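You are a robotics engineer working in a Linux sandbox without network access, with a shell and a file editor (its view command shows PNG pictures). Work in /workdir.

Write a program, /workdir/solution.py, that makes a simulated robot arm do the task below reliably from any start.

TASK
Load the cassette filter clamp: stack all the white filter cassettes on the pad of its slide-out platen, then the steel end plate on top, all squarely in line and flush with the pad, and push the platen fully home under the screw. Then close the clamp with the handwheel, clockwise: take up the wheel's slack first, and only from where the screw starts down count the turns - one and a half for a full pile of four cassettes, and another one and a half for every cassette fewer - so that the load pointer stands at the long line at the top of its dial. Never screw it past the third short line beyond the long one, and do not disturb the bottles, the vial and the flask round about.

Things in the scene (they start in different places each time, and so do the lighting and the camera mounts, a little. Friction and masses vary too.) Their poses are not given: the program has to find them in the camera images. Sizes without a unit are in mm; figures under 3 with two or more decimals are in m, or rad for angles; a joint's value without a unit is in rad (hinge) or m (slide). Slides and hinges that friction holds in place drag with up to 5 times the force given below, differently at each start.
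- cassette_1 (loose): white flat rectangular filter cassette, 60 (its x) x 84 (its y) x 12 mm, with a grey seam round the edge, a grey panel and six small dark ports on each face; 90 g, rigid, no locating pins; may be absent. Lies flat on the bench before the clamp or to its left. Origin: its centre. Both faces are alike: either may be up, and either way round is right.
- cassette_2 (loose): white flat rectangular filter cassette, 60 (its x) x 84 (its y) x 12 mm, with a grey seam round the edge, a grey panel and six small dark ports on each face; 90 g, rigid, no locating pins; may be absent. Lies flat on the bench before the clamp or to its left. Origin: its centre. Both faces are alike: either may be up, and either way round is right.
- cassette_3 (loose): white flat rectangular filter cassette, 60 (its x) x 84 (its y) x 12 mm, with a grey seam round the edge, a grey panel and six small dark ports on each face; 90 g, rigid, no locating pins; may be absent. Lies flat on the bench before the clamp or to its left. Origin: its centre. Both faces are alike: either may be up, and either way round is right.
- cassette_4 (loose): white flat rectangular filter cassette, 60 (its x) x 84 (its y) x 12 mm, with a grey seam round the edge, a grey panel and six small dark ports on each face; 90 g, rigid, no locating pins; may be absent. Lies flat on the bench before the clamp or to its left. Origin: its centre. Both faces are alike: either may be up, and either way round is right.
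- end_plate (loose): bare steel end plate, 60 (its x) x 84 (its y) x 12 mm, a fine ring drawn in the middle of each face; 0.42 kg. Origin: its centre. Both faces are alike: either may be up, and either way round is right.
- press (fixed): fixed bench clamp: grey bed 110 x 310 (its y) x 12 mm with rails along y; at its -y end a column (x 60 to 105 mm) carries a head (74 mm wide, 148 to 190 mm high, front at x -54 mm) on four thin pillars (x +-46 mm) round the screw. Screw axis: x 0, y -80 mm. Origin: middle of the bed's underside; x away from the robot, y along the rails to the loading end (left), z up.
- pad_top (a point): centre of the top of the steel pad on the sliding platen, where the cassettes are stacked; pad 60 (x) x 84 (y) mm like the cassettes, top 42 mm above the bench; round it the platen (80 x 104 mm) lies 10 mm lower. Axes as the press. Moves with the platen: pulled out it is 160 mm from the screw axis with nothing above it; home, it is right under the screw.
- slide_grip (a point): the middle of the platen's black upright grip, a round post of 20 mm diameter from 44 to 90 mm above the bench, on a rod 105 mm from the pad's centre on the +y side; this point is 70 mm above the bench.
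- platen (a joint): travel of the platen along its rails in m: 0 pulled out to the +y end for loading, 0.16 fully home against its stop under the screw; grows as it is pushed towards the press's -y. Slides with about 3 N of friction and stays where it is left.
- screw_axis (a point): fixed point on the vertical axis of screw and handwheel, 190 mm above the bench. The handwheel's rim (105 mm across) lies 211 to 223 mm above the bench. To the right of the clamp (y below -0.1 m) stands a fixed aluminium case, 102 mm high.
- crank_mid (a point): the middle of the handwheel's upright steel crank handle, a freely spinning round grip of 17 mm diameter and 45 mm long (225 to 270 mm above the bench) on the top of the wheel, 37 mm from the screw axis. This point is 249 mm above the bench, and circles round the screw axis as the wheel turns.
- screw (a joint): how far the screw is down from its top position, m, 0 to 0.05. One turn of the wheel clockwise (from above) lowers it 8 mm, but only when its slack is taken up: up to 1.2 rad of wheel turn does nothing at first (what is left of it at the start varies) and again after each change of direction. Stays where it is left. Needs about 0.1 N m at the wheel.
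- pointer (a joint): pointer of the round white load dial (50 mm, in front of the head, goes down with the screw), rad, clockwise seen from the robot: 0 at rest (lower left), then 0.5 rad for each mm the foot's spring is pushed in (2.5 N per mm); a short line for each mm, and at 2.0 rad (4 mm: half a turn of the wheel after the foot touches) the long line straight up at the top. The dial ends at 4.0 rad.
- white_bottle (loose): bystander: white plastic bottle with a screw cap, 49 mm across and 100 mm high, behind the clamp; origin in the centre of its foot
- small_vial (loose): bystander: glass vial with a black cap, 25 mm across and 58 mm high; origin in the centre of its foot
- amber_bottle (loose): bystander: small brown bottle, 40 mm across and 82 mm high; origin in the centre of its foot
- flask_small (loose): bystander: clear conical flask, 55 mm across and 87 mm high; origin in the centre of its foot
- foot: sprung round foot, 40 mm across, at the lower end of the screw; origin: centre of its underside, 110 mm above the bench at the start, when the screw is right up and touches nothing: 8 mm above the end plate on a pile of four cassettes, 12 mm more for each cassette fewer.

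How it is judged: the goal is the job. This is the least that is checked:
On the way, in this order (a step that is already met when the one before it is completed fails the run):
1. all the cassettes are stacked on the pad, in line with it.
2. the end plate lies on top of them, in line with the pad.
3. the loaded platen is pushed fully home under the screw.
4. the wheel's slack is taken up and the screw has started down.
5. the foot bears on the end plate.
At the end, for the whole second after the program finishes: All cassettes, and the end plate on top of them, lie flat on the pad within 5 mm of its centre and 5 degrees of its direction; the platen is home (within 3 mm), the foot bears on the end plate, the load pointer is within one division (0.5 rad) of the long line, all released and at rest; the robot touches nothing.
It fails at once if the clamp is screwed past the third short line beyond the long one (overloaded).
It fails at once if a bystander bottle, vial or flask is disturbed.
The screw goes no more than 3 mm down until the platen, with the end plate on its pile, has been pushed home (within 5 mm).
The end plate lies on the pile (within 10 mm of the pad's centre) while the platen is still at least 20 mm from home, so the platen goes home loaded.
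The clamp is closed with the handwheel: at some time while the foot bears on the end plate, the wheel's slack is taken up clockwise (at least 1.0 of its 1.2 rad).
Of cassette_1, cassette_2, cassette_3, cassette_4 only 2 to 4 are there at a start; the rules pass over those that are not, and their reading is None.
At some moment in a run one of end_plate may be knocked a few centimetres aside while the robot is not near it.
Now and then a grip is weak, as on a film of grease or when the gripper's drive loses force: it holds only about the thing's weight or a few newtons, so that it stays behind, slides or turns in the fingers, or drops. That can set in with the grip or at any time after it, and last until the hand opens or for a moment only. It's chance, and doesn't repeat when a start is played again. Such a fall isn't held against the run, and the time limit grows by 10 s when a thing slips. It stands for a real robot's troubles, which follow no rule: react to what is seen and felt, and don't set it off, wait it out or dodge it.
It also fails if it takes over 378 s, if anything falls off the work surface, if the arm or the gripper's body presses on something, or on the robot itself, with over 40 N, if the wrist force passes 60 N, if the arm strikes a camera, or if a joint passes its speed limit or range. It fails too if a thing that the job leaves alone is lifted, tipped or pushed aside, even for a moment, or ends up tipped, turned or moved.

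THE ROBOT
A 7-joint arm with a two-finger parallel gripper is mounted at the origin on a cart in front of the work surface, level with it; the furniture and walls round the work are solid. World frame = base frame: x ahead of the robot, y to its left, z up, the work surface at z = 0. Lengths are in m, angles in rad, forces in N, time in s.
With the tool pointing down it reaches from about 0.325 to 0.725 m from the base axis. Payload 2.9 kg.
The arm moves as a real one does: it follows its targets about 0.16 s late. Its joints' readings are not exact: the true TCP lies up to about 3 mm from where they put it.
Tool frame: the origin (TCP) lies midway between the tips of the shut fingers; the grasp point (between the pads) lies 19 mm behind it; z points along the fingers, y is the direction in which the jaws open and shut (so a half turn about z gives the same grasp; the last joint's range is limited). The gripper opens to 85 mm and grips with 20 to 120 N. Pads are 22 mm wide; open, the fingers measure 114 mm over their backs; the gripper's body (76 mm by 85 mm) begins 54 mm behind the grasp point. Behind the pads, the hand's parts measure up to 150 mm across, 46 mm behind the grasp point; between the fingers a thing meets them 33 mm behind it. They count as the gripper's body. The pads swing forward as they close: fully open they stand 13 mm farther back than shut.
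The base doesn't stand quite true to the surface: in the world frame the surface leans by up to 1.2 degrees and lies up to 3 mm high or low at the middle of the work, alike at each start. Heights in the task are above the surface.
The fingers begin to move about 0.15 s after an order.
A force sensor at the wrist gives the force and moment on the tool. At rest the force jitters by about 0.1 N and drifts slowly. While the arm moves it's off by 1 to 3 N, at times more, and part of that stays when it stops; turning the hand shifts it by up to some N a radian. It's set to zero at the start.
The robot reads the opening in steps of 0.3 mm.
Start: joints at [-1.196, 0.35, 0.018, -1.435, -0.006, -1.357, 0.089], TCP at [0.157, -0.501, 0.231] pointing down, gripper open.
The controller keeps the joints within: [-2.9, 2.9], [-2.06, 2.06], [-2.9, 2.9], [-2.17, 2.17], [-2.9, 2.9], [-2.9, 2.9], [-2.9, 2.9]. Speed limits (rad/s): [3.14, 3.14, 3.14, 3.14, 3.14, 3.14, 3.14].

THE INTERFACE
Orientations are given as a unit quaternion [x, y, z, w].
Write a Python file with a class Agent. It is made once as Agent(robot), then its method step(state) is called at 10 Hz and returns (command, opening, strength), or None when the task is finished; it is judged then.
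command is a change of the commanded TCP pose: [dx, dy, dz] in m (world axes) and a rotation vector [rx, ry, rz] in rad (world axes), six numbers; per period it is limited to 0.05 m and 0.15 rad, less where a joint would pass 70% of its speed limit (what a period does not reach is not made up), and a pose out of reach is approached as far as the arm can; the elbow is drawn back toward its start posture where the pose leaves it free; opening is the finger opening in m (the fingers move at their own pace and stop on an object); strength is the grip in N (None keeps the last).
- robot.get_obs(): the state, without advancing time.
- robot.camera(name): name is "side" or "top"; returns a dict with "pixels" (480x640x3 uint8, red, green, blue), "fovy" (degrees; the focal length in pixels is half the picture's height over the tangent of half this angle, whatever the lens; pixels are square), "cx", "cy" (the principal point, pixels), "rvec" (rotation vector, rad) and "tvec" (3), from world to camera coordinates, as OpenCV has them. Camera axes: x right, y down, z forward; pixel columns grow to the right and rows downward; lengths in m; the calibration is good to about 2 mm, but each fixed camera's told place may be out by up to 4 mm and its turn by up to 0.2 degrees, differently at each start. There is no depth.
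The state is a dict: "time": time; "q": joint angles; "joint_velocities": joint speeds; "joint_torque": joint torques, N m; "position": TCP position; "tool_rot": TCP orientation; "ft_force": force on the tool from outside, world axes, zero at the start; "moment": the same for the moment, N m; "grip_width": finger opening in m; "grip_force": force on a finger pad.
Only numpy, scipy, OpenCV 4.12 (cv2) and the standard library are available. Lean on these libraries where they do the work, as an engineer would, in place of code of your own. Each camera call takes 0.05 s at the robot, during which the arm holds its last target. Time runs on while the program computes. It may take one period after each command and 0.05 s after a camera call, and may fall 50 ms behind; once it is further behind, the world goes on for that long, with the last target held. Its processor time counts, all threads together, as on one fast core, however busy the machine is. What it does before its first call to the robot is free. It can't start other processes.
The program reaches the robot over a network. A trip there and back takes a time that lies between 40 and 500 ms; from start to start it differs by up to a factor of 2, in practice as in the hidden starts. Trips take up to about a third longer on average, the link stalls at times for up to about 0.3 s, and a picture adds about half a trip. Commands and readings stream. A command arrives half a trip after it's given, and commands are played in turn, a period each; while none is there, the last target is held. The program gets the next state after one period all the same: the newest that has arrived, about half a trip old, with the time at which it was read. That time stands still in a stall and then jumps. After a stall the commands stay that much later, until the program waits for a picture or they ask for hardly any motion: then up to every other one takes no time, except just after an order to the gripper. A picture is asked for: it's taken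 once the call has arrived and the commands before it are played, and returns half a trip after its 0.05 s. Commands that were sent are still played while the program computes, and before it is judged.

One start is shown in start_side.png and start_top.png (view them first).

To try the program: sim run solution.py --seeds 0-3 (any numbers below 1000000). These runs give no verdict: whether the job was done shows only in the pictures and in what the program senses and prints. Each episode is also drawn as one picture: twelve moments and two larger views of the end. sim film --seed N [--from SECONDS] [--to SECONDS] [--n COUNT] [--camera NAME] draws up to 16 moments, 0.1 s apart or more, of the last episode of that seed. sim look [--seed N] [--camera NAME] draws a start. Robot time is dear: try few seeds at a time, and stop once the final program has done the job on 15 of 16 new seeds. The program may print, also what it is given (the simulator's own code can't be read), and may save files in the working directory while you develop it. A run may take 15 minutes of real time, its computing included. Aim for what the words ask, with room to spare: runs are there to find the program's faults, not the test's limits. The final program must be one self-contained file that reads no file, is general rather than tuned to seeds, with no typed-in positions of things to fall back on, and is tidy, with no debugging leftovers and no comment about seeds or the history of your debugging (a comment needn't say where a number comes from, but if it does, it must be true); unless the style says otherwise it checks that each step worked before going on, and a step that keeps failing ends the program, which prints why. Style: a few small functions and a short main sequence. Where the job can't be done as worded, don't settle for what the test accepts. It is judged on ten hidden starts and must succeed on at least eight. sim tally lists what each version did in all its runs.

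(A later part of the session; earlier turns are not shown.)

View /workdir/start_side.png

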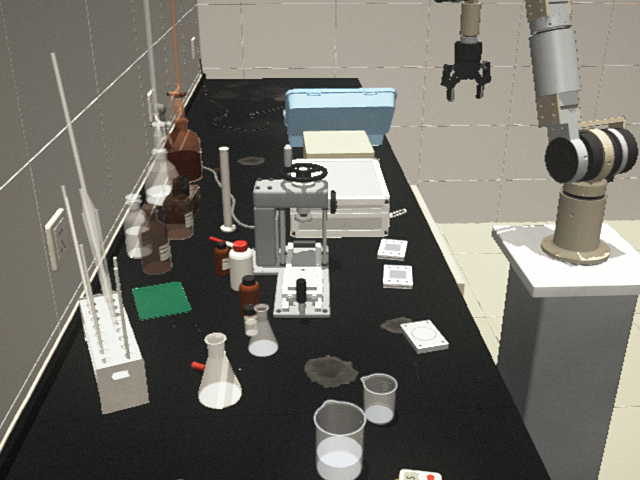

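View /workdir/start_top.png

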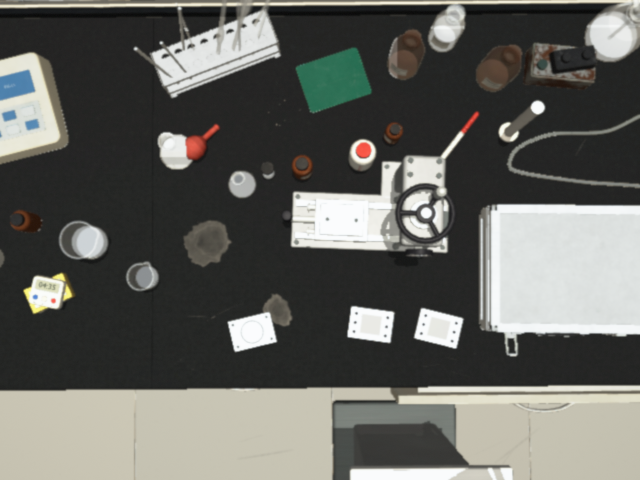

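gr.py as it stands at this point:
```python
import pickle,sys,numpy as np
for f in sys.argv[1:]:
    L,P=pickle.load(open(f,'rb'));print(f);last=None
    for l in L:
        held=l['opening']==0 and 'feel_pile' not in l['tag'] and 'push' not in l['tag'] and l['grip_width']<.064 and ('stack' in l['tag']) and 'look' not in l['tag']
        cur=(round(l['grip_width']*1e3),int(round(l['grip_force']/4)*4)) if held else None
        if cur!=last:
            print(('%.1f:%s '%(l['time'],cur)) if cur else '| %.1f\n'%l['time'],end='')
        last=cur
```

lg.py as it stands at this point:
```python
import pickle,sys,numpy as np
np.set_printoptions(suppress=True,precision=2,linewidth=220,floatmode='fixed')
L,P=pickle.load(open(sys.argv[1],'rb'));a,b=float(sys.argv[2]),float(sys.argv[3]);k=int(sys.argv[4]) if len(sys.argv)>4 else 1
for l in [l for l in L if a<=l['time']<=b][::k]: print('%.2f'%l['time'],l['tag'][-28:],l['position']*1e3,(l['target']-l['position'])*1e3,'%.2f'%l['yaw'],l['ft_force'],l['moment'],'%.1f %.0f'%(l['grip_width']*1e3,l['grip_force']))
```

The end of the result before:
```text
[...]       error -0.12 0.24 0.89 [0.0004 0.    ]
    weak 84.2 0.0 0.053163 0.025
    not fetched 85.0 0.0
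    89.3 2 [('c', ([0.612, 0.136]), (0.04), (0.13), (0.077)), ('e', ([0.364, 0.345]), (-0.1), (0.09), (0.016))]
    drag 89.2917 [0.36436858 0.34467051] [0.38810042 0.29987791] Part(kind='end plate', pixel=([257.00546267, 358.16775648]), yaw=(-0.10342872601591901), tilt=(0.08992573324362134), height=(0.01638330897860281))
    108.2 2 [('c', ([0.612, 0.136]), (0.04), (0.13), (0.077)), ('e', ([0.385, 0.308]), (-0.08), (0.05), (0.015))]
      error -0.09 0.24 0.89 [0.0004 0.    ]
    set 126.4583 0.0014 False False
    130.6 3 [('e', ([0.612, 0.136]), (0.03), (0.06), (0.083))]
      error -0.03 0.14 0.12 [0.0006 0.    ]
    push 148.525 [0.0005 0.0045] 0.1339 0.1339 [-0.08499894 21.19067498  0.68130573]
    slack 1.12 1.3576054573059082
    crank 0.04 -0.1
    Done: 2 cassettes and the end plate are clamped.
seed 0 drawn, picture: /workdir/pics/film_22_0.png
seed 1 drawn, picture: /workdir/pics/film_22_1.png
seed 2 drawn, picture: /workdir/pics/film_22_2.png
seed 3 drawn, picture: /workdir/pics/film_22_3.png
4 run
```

View /workdir/pics/film_22_3.png

```bash
cd /workdir; python3 gr.py data/run_78100*; python3 lg.py data/run_781004566.pkl 82 86; python3 lg.py data/run_781004836.pkl 87.5 91;  python3 lg.py data/run_781004836.pkl 42 56 3; python3 pl.py 130 data/run_781004566.pkl data/run_781004836.pkl
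python3 - <<'E'
import pickle,cv2,numpy as np,glob
R=[]
for f in sorted(glob.glob('data/run_78100*')):
    L,P=pickle.load(open(f,'rb'));S=[c for t,n,c in P if n=='side']
    R.append(np.vstack([cv2.resize(c['pixels'][150:290,245:365,::-1],None,fx=4,fy=4,interpolation=cv2.INTER_CUBIC) for c in (S[0],S[-1])]))
cv2.imwrite('pics/b.png',np.hstack(R))
E
```

View /workdir/pics/a.png

View /workdir/pics/b.png

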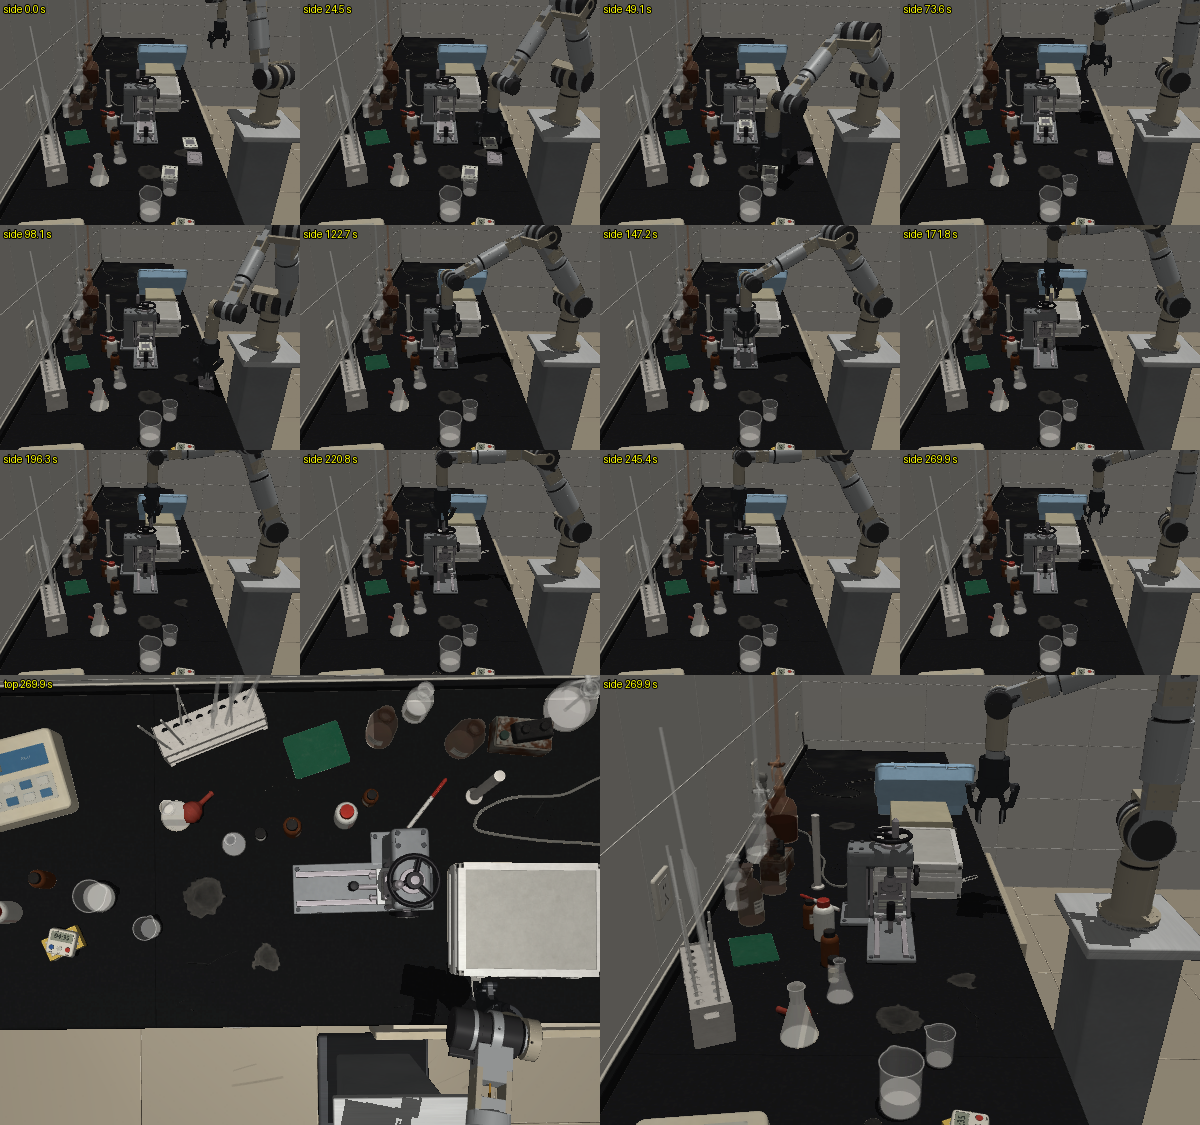

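```text
data/run_781004566.pkl
26.9:(58, 92) 27.0:(57, 88) 27.1:(58, 88) 27.2:(60, 12) 27.6:(57, 88) | 30.0
32.1:(58, 88) 32.1:(58, 92) 32.7:(58, 88) | 39.5
54.1:(58, 88) 54.3:(59, 40) 54.4:(60, 16) | 58.5
59.7:(61, 0) 59.9:(58, 92) 60.6:(58, 88) | 68.2
83.5:(57, 92) 83.9:(58, 60) 84.2:(53, 0) 84.3:(40, 0) 84.4:(22, 0) 84.5:(6, 0) 84.6:(0, 0) | 85.0
90.3:(50, 0) 90.4:(38, 0) 90.5:(18, 0) 90.6:(3, 0) 90.7:(0, 0) 100.3:(0, 4) 101.1:(0, 8) 101.4:(0, 12) 101.8:(0, 16) 102.7:(0, 12) | 105.1
118.8:(57, 92) | 126.5
data/run_781004568.pkl
27.6:(64, 0) 27.7:(58, 88) | 34.7
45.8:(64, 0) 45.9:(58, 92) 46.5:(58, 88) | 50.7
63.7:(59, 44) 63.9:(58, 88) 64.1:(59, 24) 64.2:(59, 20) | 65.9
67.0:(60, 4) 67.1:(58, 88) | 74.3
87.3:(60, 4) 87.4:(58, 88) | 94.8
109.1:(61, 0) 109.2:(58, 88) | 117.1
130.8:(57, 92) | 138.3
data/run_781004836.pkl
26.5:(58, 88) | 34.0
44.9:(62, 0) 45.0:(58, 88) 45.1:(58, 92) 45.3:(59, 32) 45.4:(60, 16) | 49.4
50.6:(58, 88) 50.7:(58, 92) 51.2:(58, 88) 53.9:(60, 12) 54.0:(57, 88) 54.1:(57, 84) 54.9:(57, 88) | 55.0
68.0:(61, 0) 68.2:(57, 88) | 75.2
89.0:(60, 4) 89.1:(58, 88) 89.7:(60, 8) 89.8:(57, 0) 89.9:(42, 0) 90.0:(26, 0) 90.1:(8, 0) 90.2:(0, 0) | 90.4
94.7:(61, 0) 94.8:(42, 0) 94.9:(26, 0) 95.0:(12, 0) 95.1:(0, 0) 102.6:(0, 4) 102.8:(0, 8) 103.6:(0, 12) 104.0:(0, 8) 104.3:(0, 12) 107.5:(0, 8) | 113.1
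125.2:(62, 0) 125.3:(58, 88) | 132.5
146.8:(62, 0) 146.9:(58, 88) | 154.4
168.7:(62, 0) 168.8:(57, 92) | 177.1
data/run_781005514.pkl
26.3:(58, 88) | 33.3
44.5:(58, 84) 44.6:(58, 92) 45.2:(58, 88) | 49.8
63.2:(64, 0) 63.3:(57, 88) | 70.2
83.4:(60, 4) 83.5:(58, 88) | 91.2
106.5:(58, 88) | 114.3
128.4:(57, 92) 128.9:(57, 88) | 136.5
82.00 stack/straddle/move [368.19 345.93 -18.49] [0.03 0.05 7.24] 1.46 [-1.70 -0.72  7.88] [-0.12 -0.09 -0.03] 84.9 4
82.10 stack/straddle/move [368.16 345.98 -18.57] [0.04 0.00 9.83] 1.46 [-2.38 -1.34 10.21] [-0.24 -0.09 -0.07] 84.9 5
82.19 stack/fetch/settle [368.20 345.93 -18.53] [0.01 0.05 9.80] 1.46 [-2.19 -1.44  9.19] [-0.21 -0.06 -0.05] 84.9 5
82.29 stack/fetch/settle [368.21 345.96 -18.51] [-0.01  0.02  9.78] 1.46 [-2.25 -1.59  7.60] [-0.26  0.02 -0.07] 84.9 4
82.38 stack/fetch/settle [368.11 345.92 -18.38] [0.10 0.06 9.65] 1.46 [-0.28 -0.18  2.78] [-0.05 -0.12 -0.02] 84.9 1
82.47 stack/fetch/settle [367.60 345.28 -17.15] [0.61 0.70 8.42] 1.46 [-0.05 -0.20  0.15] [-0.01 -0.00  0.00] 84.9 0
82.60 stack/fetch/settle [367.78 345.54 -12.85] [0.43 0.44 4.12] 1.46 [-0.10 -0.49 -0.10] [ 0.01 -0.01  0.00] 84.9 0
82.67 stack/fetch/settle [367.90 345.70 -11.24] [0.31 0.28 2.51] 1.46 [-0.47 -0.49 -0.04] [ 0.00  0.01 -0.01] 84.9 0
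82.79 stack/fetch/settle [367.99 345.82  -9.91] [0.22 0.16 1.18] 1.46 [-0.22 -0.19 -0.04] [ 0.01 -0.01 -0.00] 84.9 0
82.89 stack/fetch/fingers/pause [368.05 345.93  -9.32] [0.16 0.05 0.59] 1.46 [-0.10 -0.23 -0.12] [-0.01 -0.01 -0.01] 84.9 0
83.01 stack/fetch/fingers/pause [368.11 345.93  -9.02] [0.10 0.05 0.28] 1.46 [-0.04 -0.07 -0.21] [-0.00 -0.01 -0.01] 84.9 0
83.09 stack/fetch/fingers/pause [368.09 345.96  -8.89] [0.12 0.02 0.16] 1.46 [-0.07 -0.07 -0.26] [-0.00  0.00 -0.00] 84.9 0
83.17 stack/fetch/fingers/pause [368.11 345.96  -8.84] [0.10 0.02 0.11] 1.46 [ 0.11 -0.12 -0.29] [-0.01 -0.01 -0.01] 84.9 0
83.29 stack/fetch/fingers/pause [368.13 346.00  -8.76] [ 0.08 -0.02  0.03] 1.46 [ 0.03 -0.23 -0.27] [-0.01 -0.00  0.01] 76.0 0
83.38 stack/fetch/fingers/pause [368.13 345.99  -8.74] [ 0.08 -0.01  0.01] 1.46 [-0.09 -0.06 -0.20] [-0.00  0.01  0.01] 64.7 0
83.50 stack/fetch/fingers/pause [368.54 346.37  -7.78] [-0.33 -0.39 -0.95] 1.46 [-0.08 -0.16 -1.41] [ 0.04 -0.02 -0.00] 57.3 91
83.57 stack/fetch/move [368.57 346.37  -7.77] [-0.36 -0.39  1.64] 1.46 [-0.33 -0.22  1.75] [-0.05 -0.00 -0.02] 57.3 92
83.68 stack/fetch/move [368.56 346.35  -7.78] [-0.36 -0.37  7.84] 1.46 [ 0.00 -0.27  0.51] [-0.02 -0.05 -0.01] 57.3 92
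83.76 stack/fetch/move [368.56 346.37  -7.75] [-0.36 -0.39 15.22] 1.46 [ 0.07 -0.03  0.53] [-0.02 -0.06 -0.02] 57.3 92
83.89 stack/fetch/move [368.56 346.42  -7.88] [-0.36 -0.44 21.54] 1.46 [ 0.33 -0.43 -2.91] [-0.04 -0.05  0.01] 58.2 59
83.89 stack/fetch/move [368.56 346.42  -7.88] [-0.36 -0.44 24.14] 1.46 [ 0.33 -0.43 -2.91] [-0.04 -0.05  0.01] 58.2 59
83.89 stack/fetch/move [368.56 346.42  -7.88] [ 1.47 -3.55 24.14] 1.46 [ 0.33 -0.43 -2.91] [-0.04 -0.05  0.01] 58.2 59
84.20 stack/fetch/feel/settle [368.17 345.84   3.13] [ 1.86 -2.97 13.14] 1.46 [-1.55  3.96 -0.27] [ 0.27  0.15 -0.01] 53.2 0
84.28 stack/fetch/feel/settle [368.04 345.97   6.09] [ 1.99 -3.09 10.18] 1.46 [-0.19  0.10 -0.21] [ 0.02  0.03 -0.00] 40.4 0
84.40 stack/fetch/feel/settle [367.86 346.00  10.56] [ 2.17 -3.12  5.71] 1.46 [ 0.05 -0.01 -0.06] [ 0.01 -0.02 -0.00] 22.0 0
84.50 stack/fetch/feel/settle [367.98 346.24  14.00] [ 2.05 -3.37  2.26] 1.46 [ 0.37 -0.09  0.30] [-0.01 -0.02  0.00] 5.6 0
84.61 stack/fetch/feel/settle [368.36 345.30  15.64] [ 1.67 -2.43  0.63] 1.46 [-0.10 -0.08  0.04] [ 0.02 -0.01 -0.00] 0.0 0
84.70 stack/fetch/feel/pause [368.98 344.44  16.13] [ 1.05 -1.57  0.14] 1.46 [ 0.08 -0.42 -0.06] [ 0.01 -0.02 -0.01] 0.0 0
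84.79 stack/fetch/feel/pause [369.37 343.97  16.29] [ 0.65 -1.10 -0.02] 1.46 [-0.03 -0.17 -0.04] [ 0.01 -0.02  0.00] 0.0 0
84.88 stack/fetch/feel/pause [369.62 343.64  16.33] [ 0.41 -0.76 -0.06] 1.46 [ 0.01 -0.08  0.05] [ 0.01 -0.02 -0.01] 0.0 0
85.00 stack/fetch/fingers/pause [369.89 343.32  16.36] [ 0.14 -0.45 -0.10] 1.46 [-0.03 -0.07  0.07] [-0.00 -0.01  0.01] 0.0 0
85.10 stack/fetch/fingers/pause [370.02 343.19  16.37] [ 0.01 -0.32 -0.10] 1.46 [ 0.04 -0.16  0.16] [ 0.01  0.00 -0.01] 0.0 0
85.21 stack/fetch/fingers/pause [370.10 343.07  16.38] [-0.08 -0.20 -0.11] 1.46 [-0.21 -0.20 -0.05] [ 0.00 -0.00  0.01] 0.0 0
85.30 stack/fetch/fingers/pause [370.16 343.01  16.38] [-0.13 -0.14 -0.11] 1.46 [-0.11  0.01 -0.04] [-0.01  0.00  0.02] 0.0 0
85.40 stack/fetch/fingers/pause [370.21 342.98  16.41] [-0.18 -0.11 -0.14] 1.46 [-0.22 -0.05 -0.02] [-0.00  0.01 -0.00] 4.8 0
85.47 stack/fetch/fingers/pause [370.24 342.93  16.40] [-0.21 -0.06 -0.13] 1.46 [-0.20 -0.04  0.05] [ 0.00 -0.01  0.00] 14.6 0
85.61 stack/fetch/fingers/pause [370.27 342.84  16.38] [-0.24  0.03 -0.11] 1.46 [-0.14 -0.11  0.32] [-0.00 -0.01 -0.00] 35.6 0
85.69 stack/fetch/fingers/pause [370.29 342.84  16.40] [-0.27  0.03 -0.13] 1.46 [-0.27 -0.11 -0.04] [-0.01 -0.01  0.00] 48.1 0
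85.78 stack/fetch/fingers/pause [370.31 342.80  16.39] [-0.28  0.07 -0.12] 1.46 [-0.19 -0.24 -0.08] [-0.00 -0.01 -0.00] 61.8 0
85.88 stack/fetch/fingers/pause [370.19 342.89  16.38] [-0.17 -0.02 -0.11] 1.46 [-0.08 -0.10 -0.06] [ 0.00 -0.01  0.01] 74.5 0
86.00 stack/look/move [370.17 342.87  16.37] [-0.14  0.00  3.22] 1.46 [-0.08 -0.04  0.11] [0.01 0.02 0.01] 84.9 0
87.52 stack/straddle/move [432.60   0.48 -22.11] [0.14 0.26 9.89] 1.38 [-2.79  0.24 14.06] [ 0.08 -0.19  0.02] 84.9 7
87.62 stack/fetch/settle [432.58   0.51 -22.11] [0.17 0.23 9.89] 1.38 [-2.37  0.11 13.58] [ 0.08 -0.24  0.04] 84.9 7
87.69 stack/fetch/settle [432.61   0.50 -22.06] [0.14 0.24 9.84] 1.38 [-2.26  0.26 12.79] [ 0.08 -0.22  0.02] 84.9 6
87.83 stack/fetch/settle [431.17   0.52 -21.63] [1.58 0.21 9.40] 1.38 [-0.28 -0.65 -0.14] [-0.02 -0.02  0.01] 84.9 0
87.92 stack/fetch/settle [429.42   0.46 -19.16] [3.33 0.28 6.94] 1.38 [-0.45 -0.96  0.57] [-0.02  0.01  0.01] 84.9 0
88.03 stack/fetch/settle [429.07   0.49 -16.38] [3.68 0.25 4.16] 1.38 [-0.53 -0.61  0.09] [-0.03  0.01  0.01] 84.9 0
88.12 stack/fetch/settle [429.86   0.61 -14.68] [2.88 0.13 2.46] 1.38 [-0.17 -0.64 -0.15] [-0.00 -0.01  0.00] 84.9 0
88.22 stack/fetch/settle [431.01   0.79 -13.56] [ 1.74 -0.05  1.34] 1.37 [-0.02 -0.51 -0.03] [-0.02  0.01  0.00] 84.9 0
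88.33 stack/fetch/settle [431.66   0.84 -12.94] [ 1.09 -0.10  0.72] 1.37 [-0.33 -0.57  0.15] [-0.01  0.01  0.00] 84.9 0
88.41 stack/fetch/settle [431.94   0.91 -12.67] [ 0.81 -0.17  0.45] 1.37 [-0.44 -0.59  0.08] [-0.03  0.01 -0.00] 84.9 0
88.52 stack/fetch/fingers/pause [432.21   0.94 -12.47] [ 0.54 -0.20  0.25] 1.37 [-0.36 -0.43  0.10] [-0.02  0.00  0.01] 84.9 0
88.62 stack/fetch/fingers/pause [432.32   0.93 -12.38] [ 0.43 -0.19  0.16] 1.37 [-0.38 -0.51 -0.07] [-0.01  0.01  0.01] 84.9 0
88.72 stack/fetch/fingers/pause [432.40   0.90 -12.31] [ 0.35 -0.17  0.09] 1.37 [-0.40 -0.38  0.02] [-0.00  0.00  0.00] 84.9 0
88.80 stack/fetch/fingers/pause [432.43   0.90 -12.27] [ 0.31 -0.16  0.05] 1.37 [-0.42 -0.59 -0.01] [-0.01 -0.00  0.01] 84.9 0
88.92 stack/fetch/fingers/pause [432.48   0.90 -12.25] [ 0.27 -0.16  0.03] 1.37 [-0.44 -0.54 -0.05] [-0.01  0.00  0.01] 74.0 0
89.03 stack/fetch/fingers/pause [432.77   0.90 -12.19] [-0.02 -0.17 -0.03] 1.37 [-0.27  0.13  2.11] [ 0.05  0.10 -0.00] 59.7 3
89.12 stack/fetch/fingers/pause [433.77   0.96 -11.25] [-1.02 -0.23 -0.97] 1.37 [-0.64 -1.36 -0.23] [-0.08  0.02  0.02] 57.6 89
89.17 stack/fetch/move [433.53   1.03 -11.30] [-0.78 -0.29  1.68] 1.37 [-0.39 -0.75 -0.26] [-0.03  0.02  0.01] 57.6 89
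89.33 stack/fetch/move [433.49   0.99 -11.31] [-0.74 -0.25  7.89] 1.37 [-0.09 -0.56  1.01] [ 0.01  0.03 -0.01] 57.6 89
89.42 stack/fetch/move [433.51   1.00 -11.31] [-0.76 -0.27 15.29] 1.37 [-0.07 -0.60  1.36] [-0.01  0.06  0.01] 57.6 89
89.53 stack/fetch/move [433.51   1.01 -11.30] [-0.76 -0.27 21.47] 1.37 [-0.04 -0.60  0.99] [ 0.00  0.02 -0.00] 57.6 89
89.59 stack/fetch/move [433.09   0.97 -11.22] [-0.34 -0.23 24.00] 1.37 [ 0.33 -0.47 -1.09] [-0.01 -0.04  0.01] 57.6 89
89.73 stack/fetch/feel/settle [430.84   0.64  -6.39] [ 1.91  0.10 19.17] 1.37 [ 0.16 -0.46 -1.02] [-0.02 -0.03 -0.01] 59.7 6
89.82 stack/fetch/feel/settle [430.88   0.55  -1.06] [ 1.87  0.18 13.84] 1.37 [ 0.33 -0.89  0.32] [-0.02 -0.01  0.00] 56.7 0
89.92 stack/fetch/feel/settle [431.72   0.69   5.51] [1.02 0.04 7.27] 1.37 [-0.46 -0.32  0.90] [-0.02 -0.01  0.02] 41.6 0
90.02 stack/fetch/feel/settle [432.23   0.77   9.88] [ 0.52 -0.04  2.90] 1.37 [-0.35 -0.29  0.46] [-0.02  0.02 -0.00] 25.8 0
90.12 stack/fetch/feel/pause [432.30   0.76  11.79] [ 0.44 -0.02  0.99] 1.37 [-0.25 -0.49  0.38] [-0.02  0.00  0.01] 8.3 0
90.22 stack/fetch/feel/pause [432.28   0.74  12.33] [ 0.47 -0.00  0.45] 1.37 [-0.43 -0.51  0.28] [-0.00  0.02  0.00] 0.0 0
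90.33 stack/fetch/feel/pause [432.34   0.76  12.55] [ 0.41 -0.03  0.23] 1.37 [-0.48 -0.52  0.14] [-0.01 -0.00  0.01] 0.0 0
90.43 stack/fetch/fingers/pause [432.37   0.76  12.62] [ 0.38 -0.03  0.15] 1.37 [-0.47 -0.43  0.19] [-0.01  0.02  0.00] 0.0 0
90.53 stack/fetch/fingers/pause [432.43   0.77  12.69] [ 0.31 -0.04  0.09] 1.37 [-0.36 -0.57  0.03] [-0.01  0.01 -0.00] 0.0 0
90.62 stack/fetch/fingers/pause [432.48   0.75  12.73] [ 0.27 -0.01  0.05] 1.37 [-0.56 -0.61  0.06] [-0.00  0.02  0.01] 0.0 0
90.72 stack/fetch/fingers/pause [432.49   0.74  12.76] [ 0.26 -0.00  0.02] 1.37 [-0.37 -0.43 -0.01] [-0.02  0.01  0.01] 0.0 0
90.81 stack/fetch/fingers/pause [432.50   0.74  12.77] [ 0.25 -0.01  0.00] 1.37 [-0.49 -0.49  0.05] [0.00 0.02 0.01] 3.6 0
90.92 stack/fetch/fingers/pause [432.50   0.72  12.78] [ 0.25  0.01 -0.00] 1.37 [-0.44 -0.47  0.03] [-0.01  0.01 -0.01] 19.6 0
42.02 ack/straighten/approach/move [635.96 143.07  84.20] [ -0.42  -2.08 -44.16] 1.48 [-0.20 -0.69 -0.36] [-0.01  0.00  0.01] 84.9 0
42.33 stack/straighten/feel/settle [635.06 142.62  47.04] [ 0.48 -1.63 -7.01] 1.48 [-0.17 -1.37 -0.14] [-0.04  0.00  0.02] 84.9 0
42.62 stack/straighten/feel/pause [635.23 142.38  40.62] [ 0.31 -1.39 -0.58] 1.48 [-0.25 -0.86  0.29] [-0.02  0.01  0.00] 84.9 0
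42.94 stack/straighten/feel [635.41 141.21  40.19] [ 0.12 -0.22 -0.75] 1.47 [-0.29 -0.55  0.14] [-0.02  0.00 -0.00] 84.9 0
43.23 stack/straighten/feel [635.43 140.68  39.99] [ 0.10  0.31 -2.20] 1.47 [-0.23 -0.58  0.40] [-0.00  0.01  0.01] 84.9 0
43.53 stack/straighten/feel [635.47 140.34  38.37] [ 0.06  0.65 -2.02] 1.47 [-0.37 -0.56  0.20] [-0.01  0.02  0.01] 84.9 0
43.83 stack/straighten/feel [635.65 140.02  37.11] [-0.12  0.97 -2.20] 1.47 [-0.34 -0.48  0.29] [-0.01  0.02  0.01] 84.9 0
44.14 stack/straighten/feel [635.53 140.18  35.61] [ 0.01  0.82 -1.58] 1.47 [-0.27 -0.66  0.18] [-0.01 -0.00  0.01] 84.9 0
44.44 ack/straighten/fingers/pause [635.39 140.71  34.20] [ 0.14  0.28 -0.16] 1.47 [-0.46 -0.46 -0.06] [-0.01 -0.00  0.00] 84.9 0
44.73 ack/straighten/fingers/pause [635.33 141.00  34.05] [ 0.21 -0.01 -0.01] 1.47 [-0.38 -0.81  0.03] [-0.02  0.02  0.01] 84.9 0
45.02 ack/straighten/fingers/pause [635.54 141.06  34.87] [-0.00 -0.06 -0.83] 1.47 [-0.35 -0.84  2.94] [-0.01  0.02  0.00] 57.6 89
45.32 stack/straighten/feel/settle [635.37 141.07  34.06] [ 0.17 -0.08  8.50] 1.47 [-0.31 -0.24  0.34] [-0.00 -0.03  0.01] 59.1 31
45.56 stack/straighten/feel/settle [633.81 140.72  33.92] [1.73 0.28 8.64] 1.47 [-0.26 -1.15  0.97] [-0.00 -0.11  0.01] 59.7 15
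45.93 stack/straighten/feel/settle [634.26 140.69  40.39] [1.28 0.30 2.16] 1.47 [-0.38 -0.37 -0.82] [-0.01  0.00  0.01] 59.7 15
46.23 stack/straighten/feel/pause [635.12 140.94  42.25] [0.41 0.05 0.31] 1.47 [-0.39 -0.67 -0.75] [-0.01  0.01  0.00] 59.7 15
46.52 stack/straighten/feel [635.28 140.97  42.49] [ 0.26  0.02 -1.74] 1.47 [-0.29 -0.65 -0.95] [-0.03  0.00  0.01] 59.7 15
46.82 stack/straighten/feel [635.29 140.98  42.51] [ 0.25  0.01 -2.20] 1.47 [-0.33 -0.66 -0.86] [-0.03  0.02  0.00] 59.7 15
47.10 stack/straighten/feel [635.99 141.23  42.51] [-0.45 -0.23 -2.20] 1.47 [-0.33 -0.54 -0.76] [-0.02  0.01  0.01] 59.7 15
47.43 stack/straighten/feel [636.46 141.38  42.50] [-0.92 -0.39 -2.20] 1.47 [-0.29 -0.55 -0.76] [-0.01  0.01 -0.01] 59.7 15
47.73 stack/straighten/feel [636.54 141.40  42.52] [-1.00 -0.41 -2.20] 1.47 [-0.38 -0.58 -0.76] [-0.02  0.01 -0.01] 59.7 15
48.02 stack/straighten/feel [636.18 141.06  41.19] [-0.64 -0.07 -2.20] 1.47 [ 0.63 -0.36 -0.48] [ 0.01 -0.05  0.02] 59.7 15
48.34 stack/straighten/feel [635.31 141.33  39.61] [ 0.22 -0.34 -2.10] 1.47 [-0.21 -0.63 -0.86] [0.00 0.02 0.00] 59.7 15
48.64 stack/straighten/feel [635.25 141.35  38.21] [ 0.29 -0.36 -2.20] 1.47 [-0.16 -0.82 -0.77] [-0.02  0.00  0.01] 59.7 15
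48.92 stack/straighten/feel [635.33 140.90  36.85] [ 0.21  0.09 -2.20] 1.47 [-0.08 -0.68 -0.60] [-0.02 -0.00  0.01] 59.7 15
49.23 stack/straighten/feel [635.24 141.28  35.38] [ 0.30 -0.29 -1.35] 1.47 [-0.41 -0.36 -0.53] [-0.01  0.02  0.01] 59.7 15
49.54 ack/straighten/fingers/pause [635.32 141.32  34.27] [ 0.22 -0.33 -0.23] 1.47 [-0.40 -0.59  0.27] [-0.01  0.03  0.01] 59.7 15
49.83 ack/straighten/fingers/pause [635.43 141.10  34.18] [ 0.10 -0.11 -0.14] 1.47 [-0.17 -0.64  0.40] [-0.02  0.00  0.01] 63.0 0
50.14 ack/straighten/fingers/pause [635.44 140.99  34.13] [ 0.09  0.01 -0.10] 1.47 [-0.12 -0.77  0.26] [-0.02 -0.01  0.01] 84.9 0
50.42 ack/straighten/fingers/pause [635.46 140.95  34.15] [ 0.07  0.04 -0.11] 1.47 [-0.20 -0.77  0.23] [-0.01  0.00  0.01] 81.7 0
50.73 stack/straighten/move [635.58 141.00  34.86] [-0.04 -0.00  2.16] 1.47 [-0.56  0.22 14.52] [ 0.12  0.18 -0.01] 57.6 91
51.04 /straighten/set_on_pile/move [635.55 140.98  34.86] [-1.23  0.25 10.68] 1.47 [-0.20 -0.02 11.14] [ 0.11  0.13 -0.01] 57.6 90
51.34 hten/set_on_pile/feel/settle [631.74 139.78  35.29] [ 1.37  1.69 10.25] 1.47 [-0.19 -0.42 -0.43] [ 0.05 -0.02 -0.01] 57.6 89
51.63 hten/set_on_pile/feel/settle [632.58 141.00  43.18] [0.53 0.46 2.36] 1.47 [-0.13 -0.55 -0.56] [-0.01  0.01  0.01] 57.6 89
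51.90 ghten/set_on_pile/feel/pause [632.93 141.23  45.13] [0.18 0.23 0.41] 1.47 [-0.25 -0.87 -1.01] [-0.02 -0.01  0.02] 57.6 89
52.22 /straighten/set_on_pile/feel [632.73 141.32  45.45] [ 0.37  0.14 -1.71] 1.47 [-0.12 -0.83 -1.21] [-0.01  0.00  0.00] 57.6 89
52.54 /straighten/set_on_pile/feel [632.74 141.33  45.43] [ 0.37  0.13 -2.20] 1.47 [-0.15 -0.77 -1.18] [-0.02  0.01  0.02] 57.6 89
52.84 /straighten/set_on_pile/feel [633.69 141.67  45.45] [-0.58 -0.20 -2.20] 1.47 [-0.03 -0.74 -1.01] [-0.02 -0.01  0.00] 57.6 89
53.14 /straighten/set_on_pile/feel [634.03 141.76  45.44] [-0.92 -0.29 -2.20] 1.47 [-0.09 -0.64 -0.89] [-0.00  0.00  0.01] 57.6 89
53.44 /straighten/set_on_pile/feel [634.08 141.80  45.42] [-0.98 -0.33 -2.20] 1.47 [-0.09 -0.65 -1.04] [-0.02 -0.00  0.01] 57.6 89
53.74 /straighten/set_on_pile/feel [633.05 141.51  43.60] [ 0.05 -0.04 -1.91] 1.47 [-0.25 -0.88 -0.90] [-0.01  0.00  0.01] 57.6 89
54.02 /straighten/set_on_pile/feel [632.96 141.57  42.67] [ 0.14 -0.10 -2.20] 1.47 [-0.38 -0.91 -1.22] [-0.03  0.01  0.00] 57.0 87
54.34 /straighten/set_on_pile/feel [632.91 141.61  41.05] [ 0.20 -0.14 -2.20] 1.47 [-0.39 -0.73 -0.62] [-0.03  0.01  0.01] 57.0 86
54.62 /straighten/set_on_pile/feel [632.87 141.68  39.66] [ 0.23 -0.21 -2.20] 1.47 [-0.28 -0.79 -0.54] [-0.02  0.01  0.01] 57.0 86
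54.94 /straighten/set_on_pile/feel [633.07 141.57  38.55] [ 0.04 -0.10  0.00] 1.47 [-0.77 -0.72  1.68] [-0.00  0.04 -0.00] 57.0 86
55.21 en/set_on_pile/fingers/pause [633.16 141.59  38.48] [-0.06 -0.13  0.06] 1.47 [-1.37 -0.53  6.75] [ 0.01 -0.01 -0.01] 57.0 87
55.53 en/set_on_pile/fingers/pause [633.29 141.75  37.63] [-0.18 -0.29  0.91] 1.47 [-0.17 -0.63  0.16] [-0.01  0.00  0.01] 75.7 0
55.83 stack/look/move [632.73 141.55  37.67] [ 0.37 -0.08 25.88] 1.47 [-0.18 -0.72  0.24] [-0.02  0.02  0.01] 78.1 0
```

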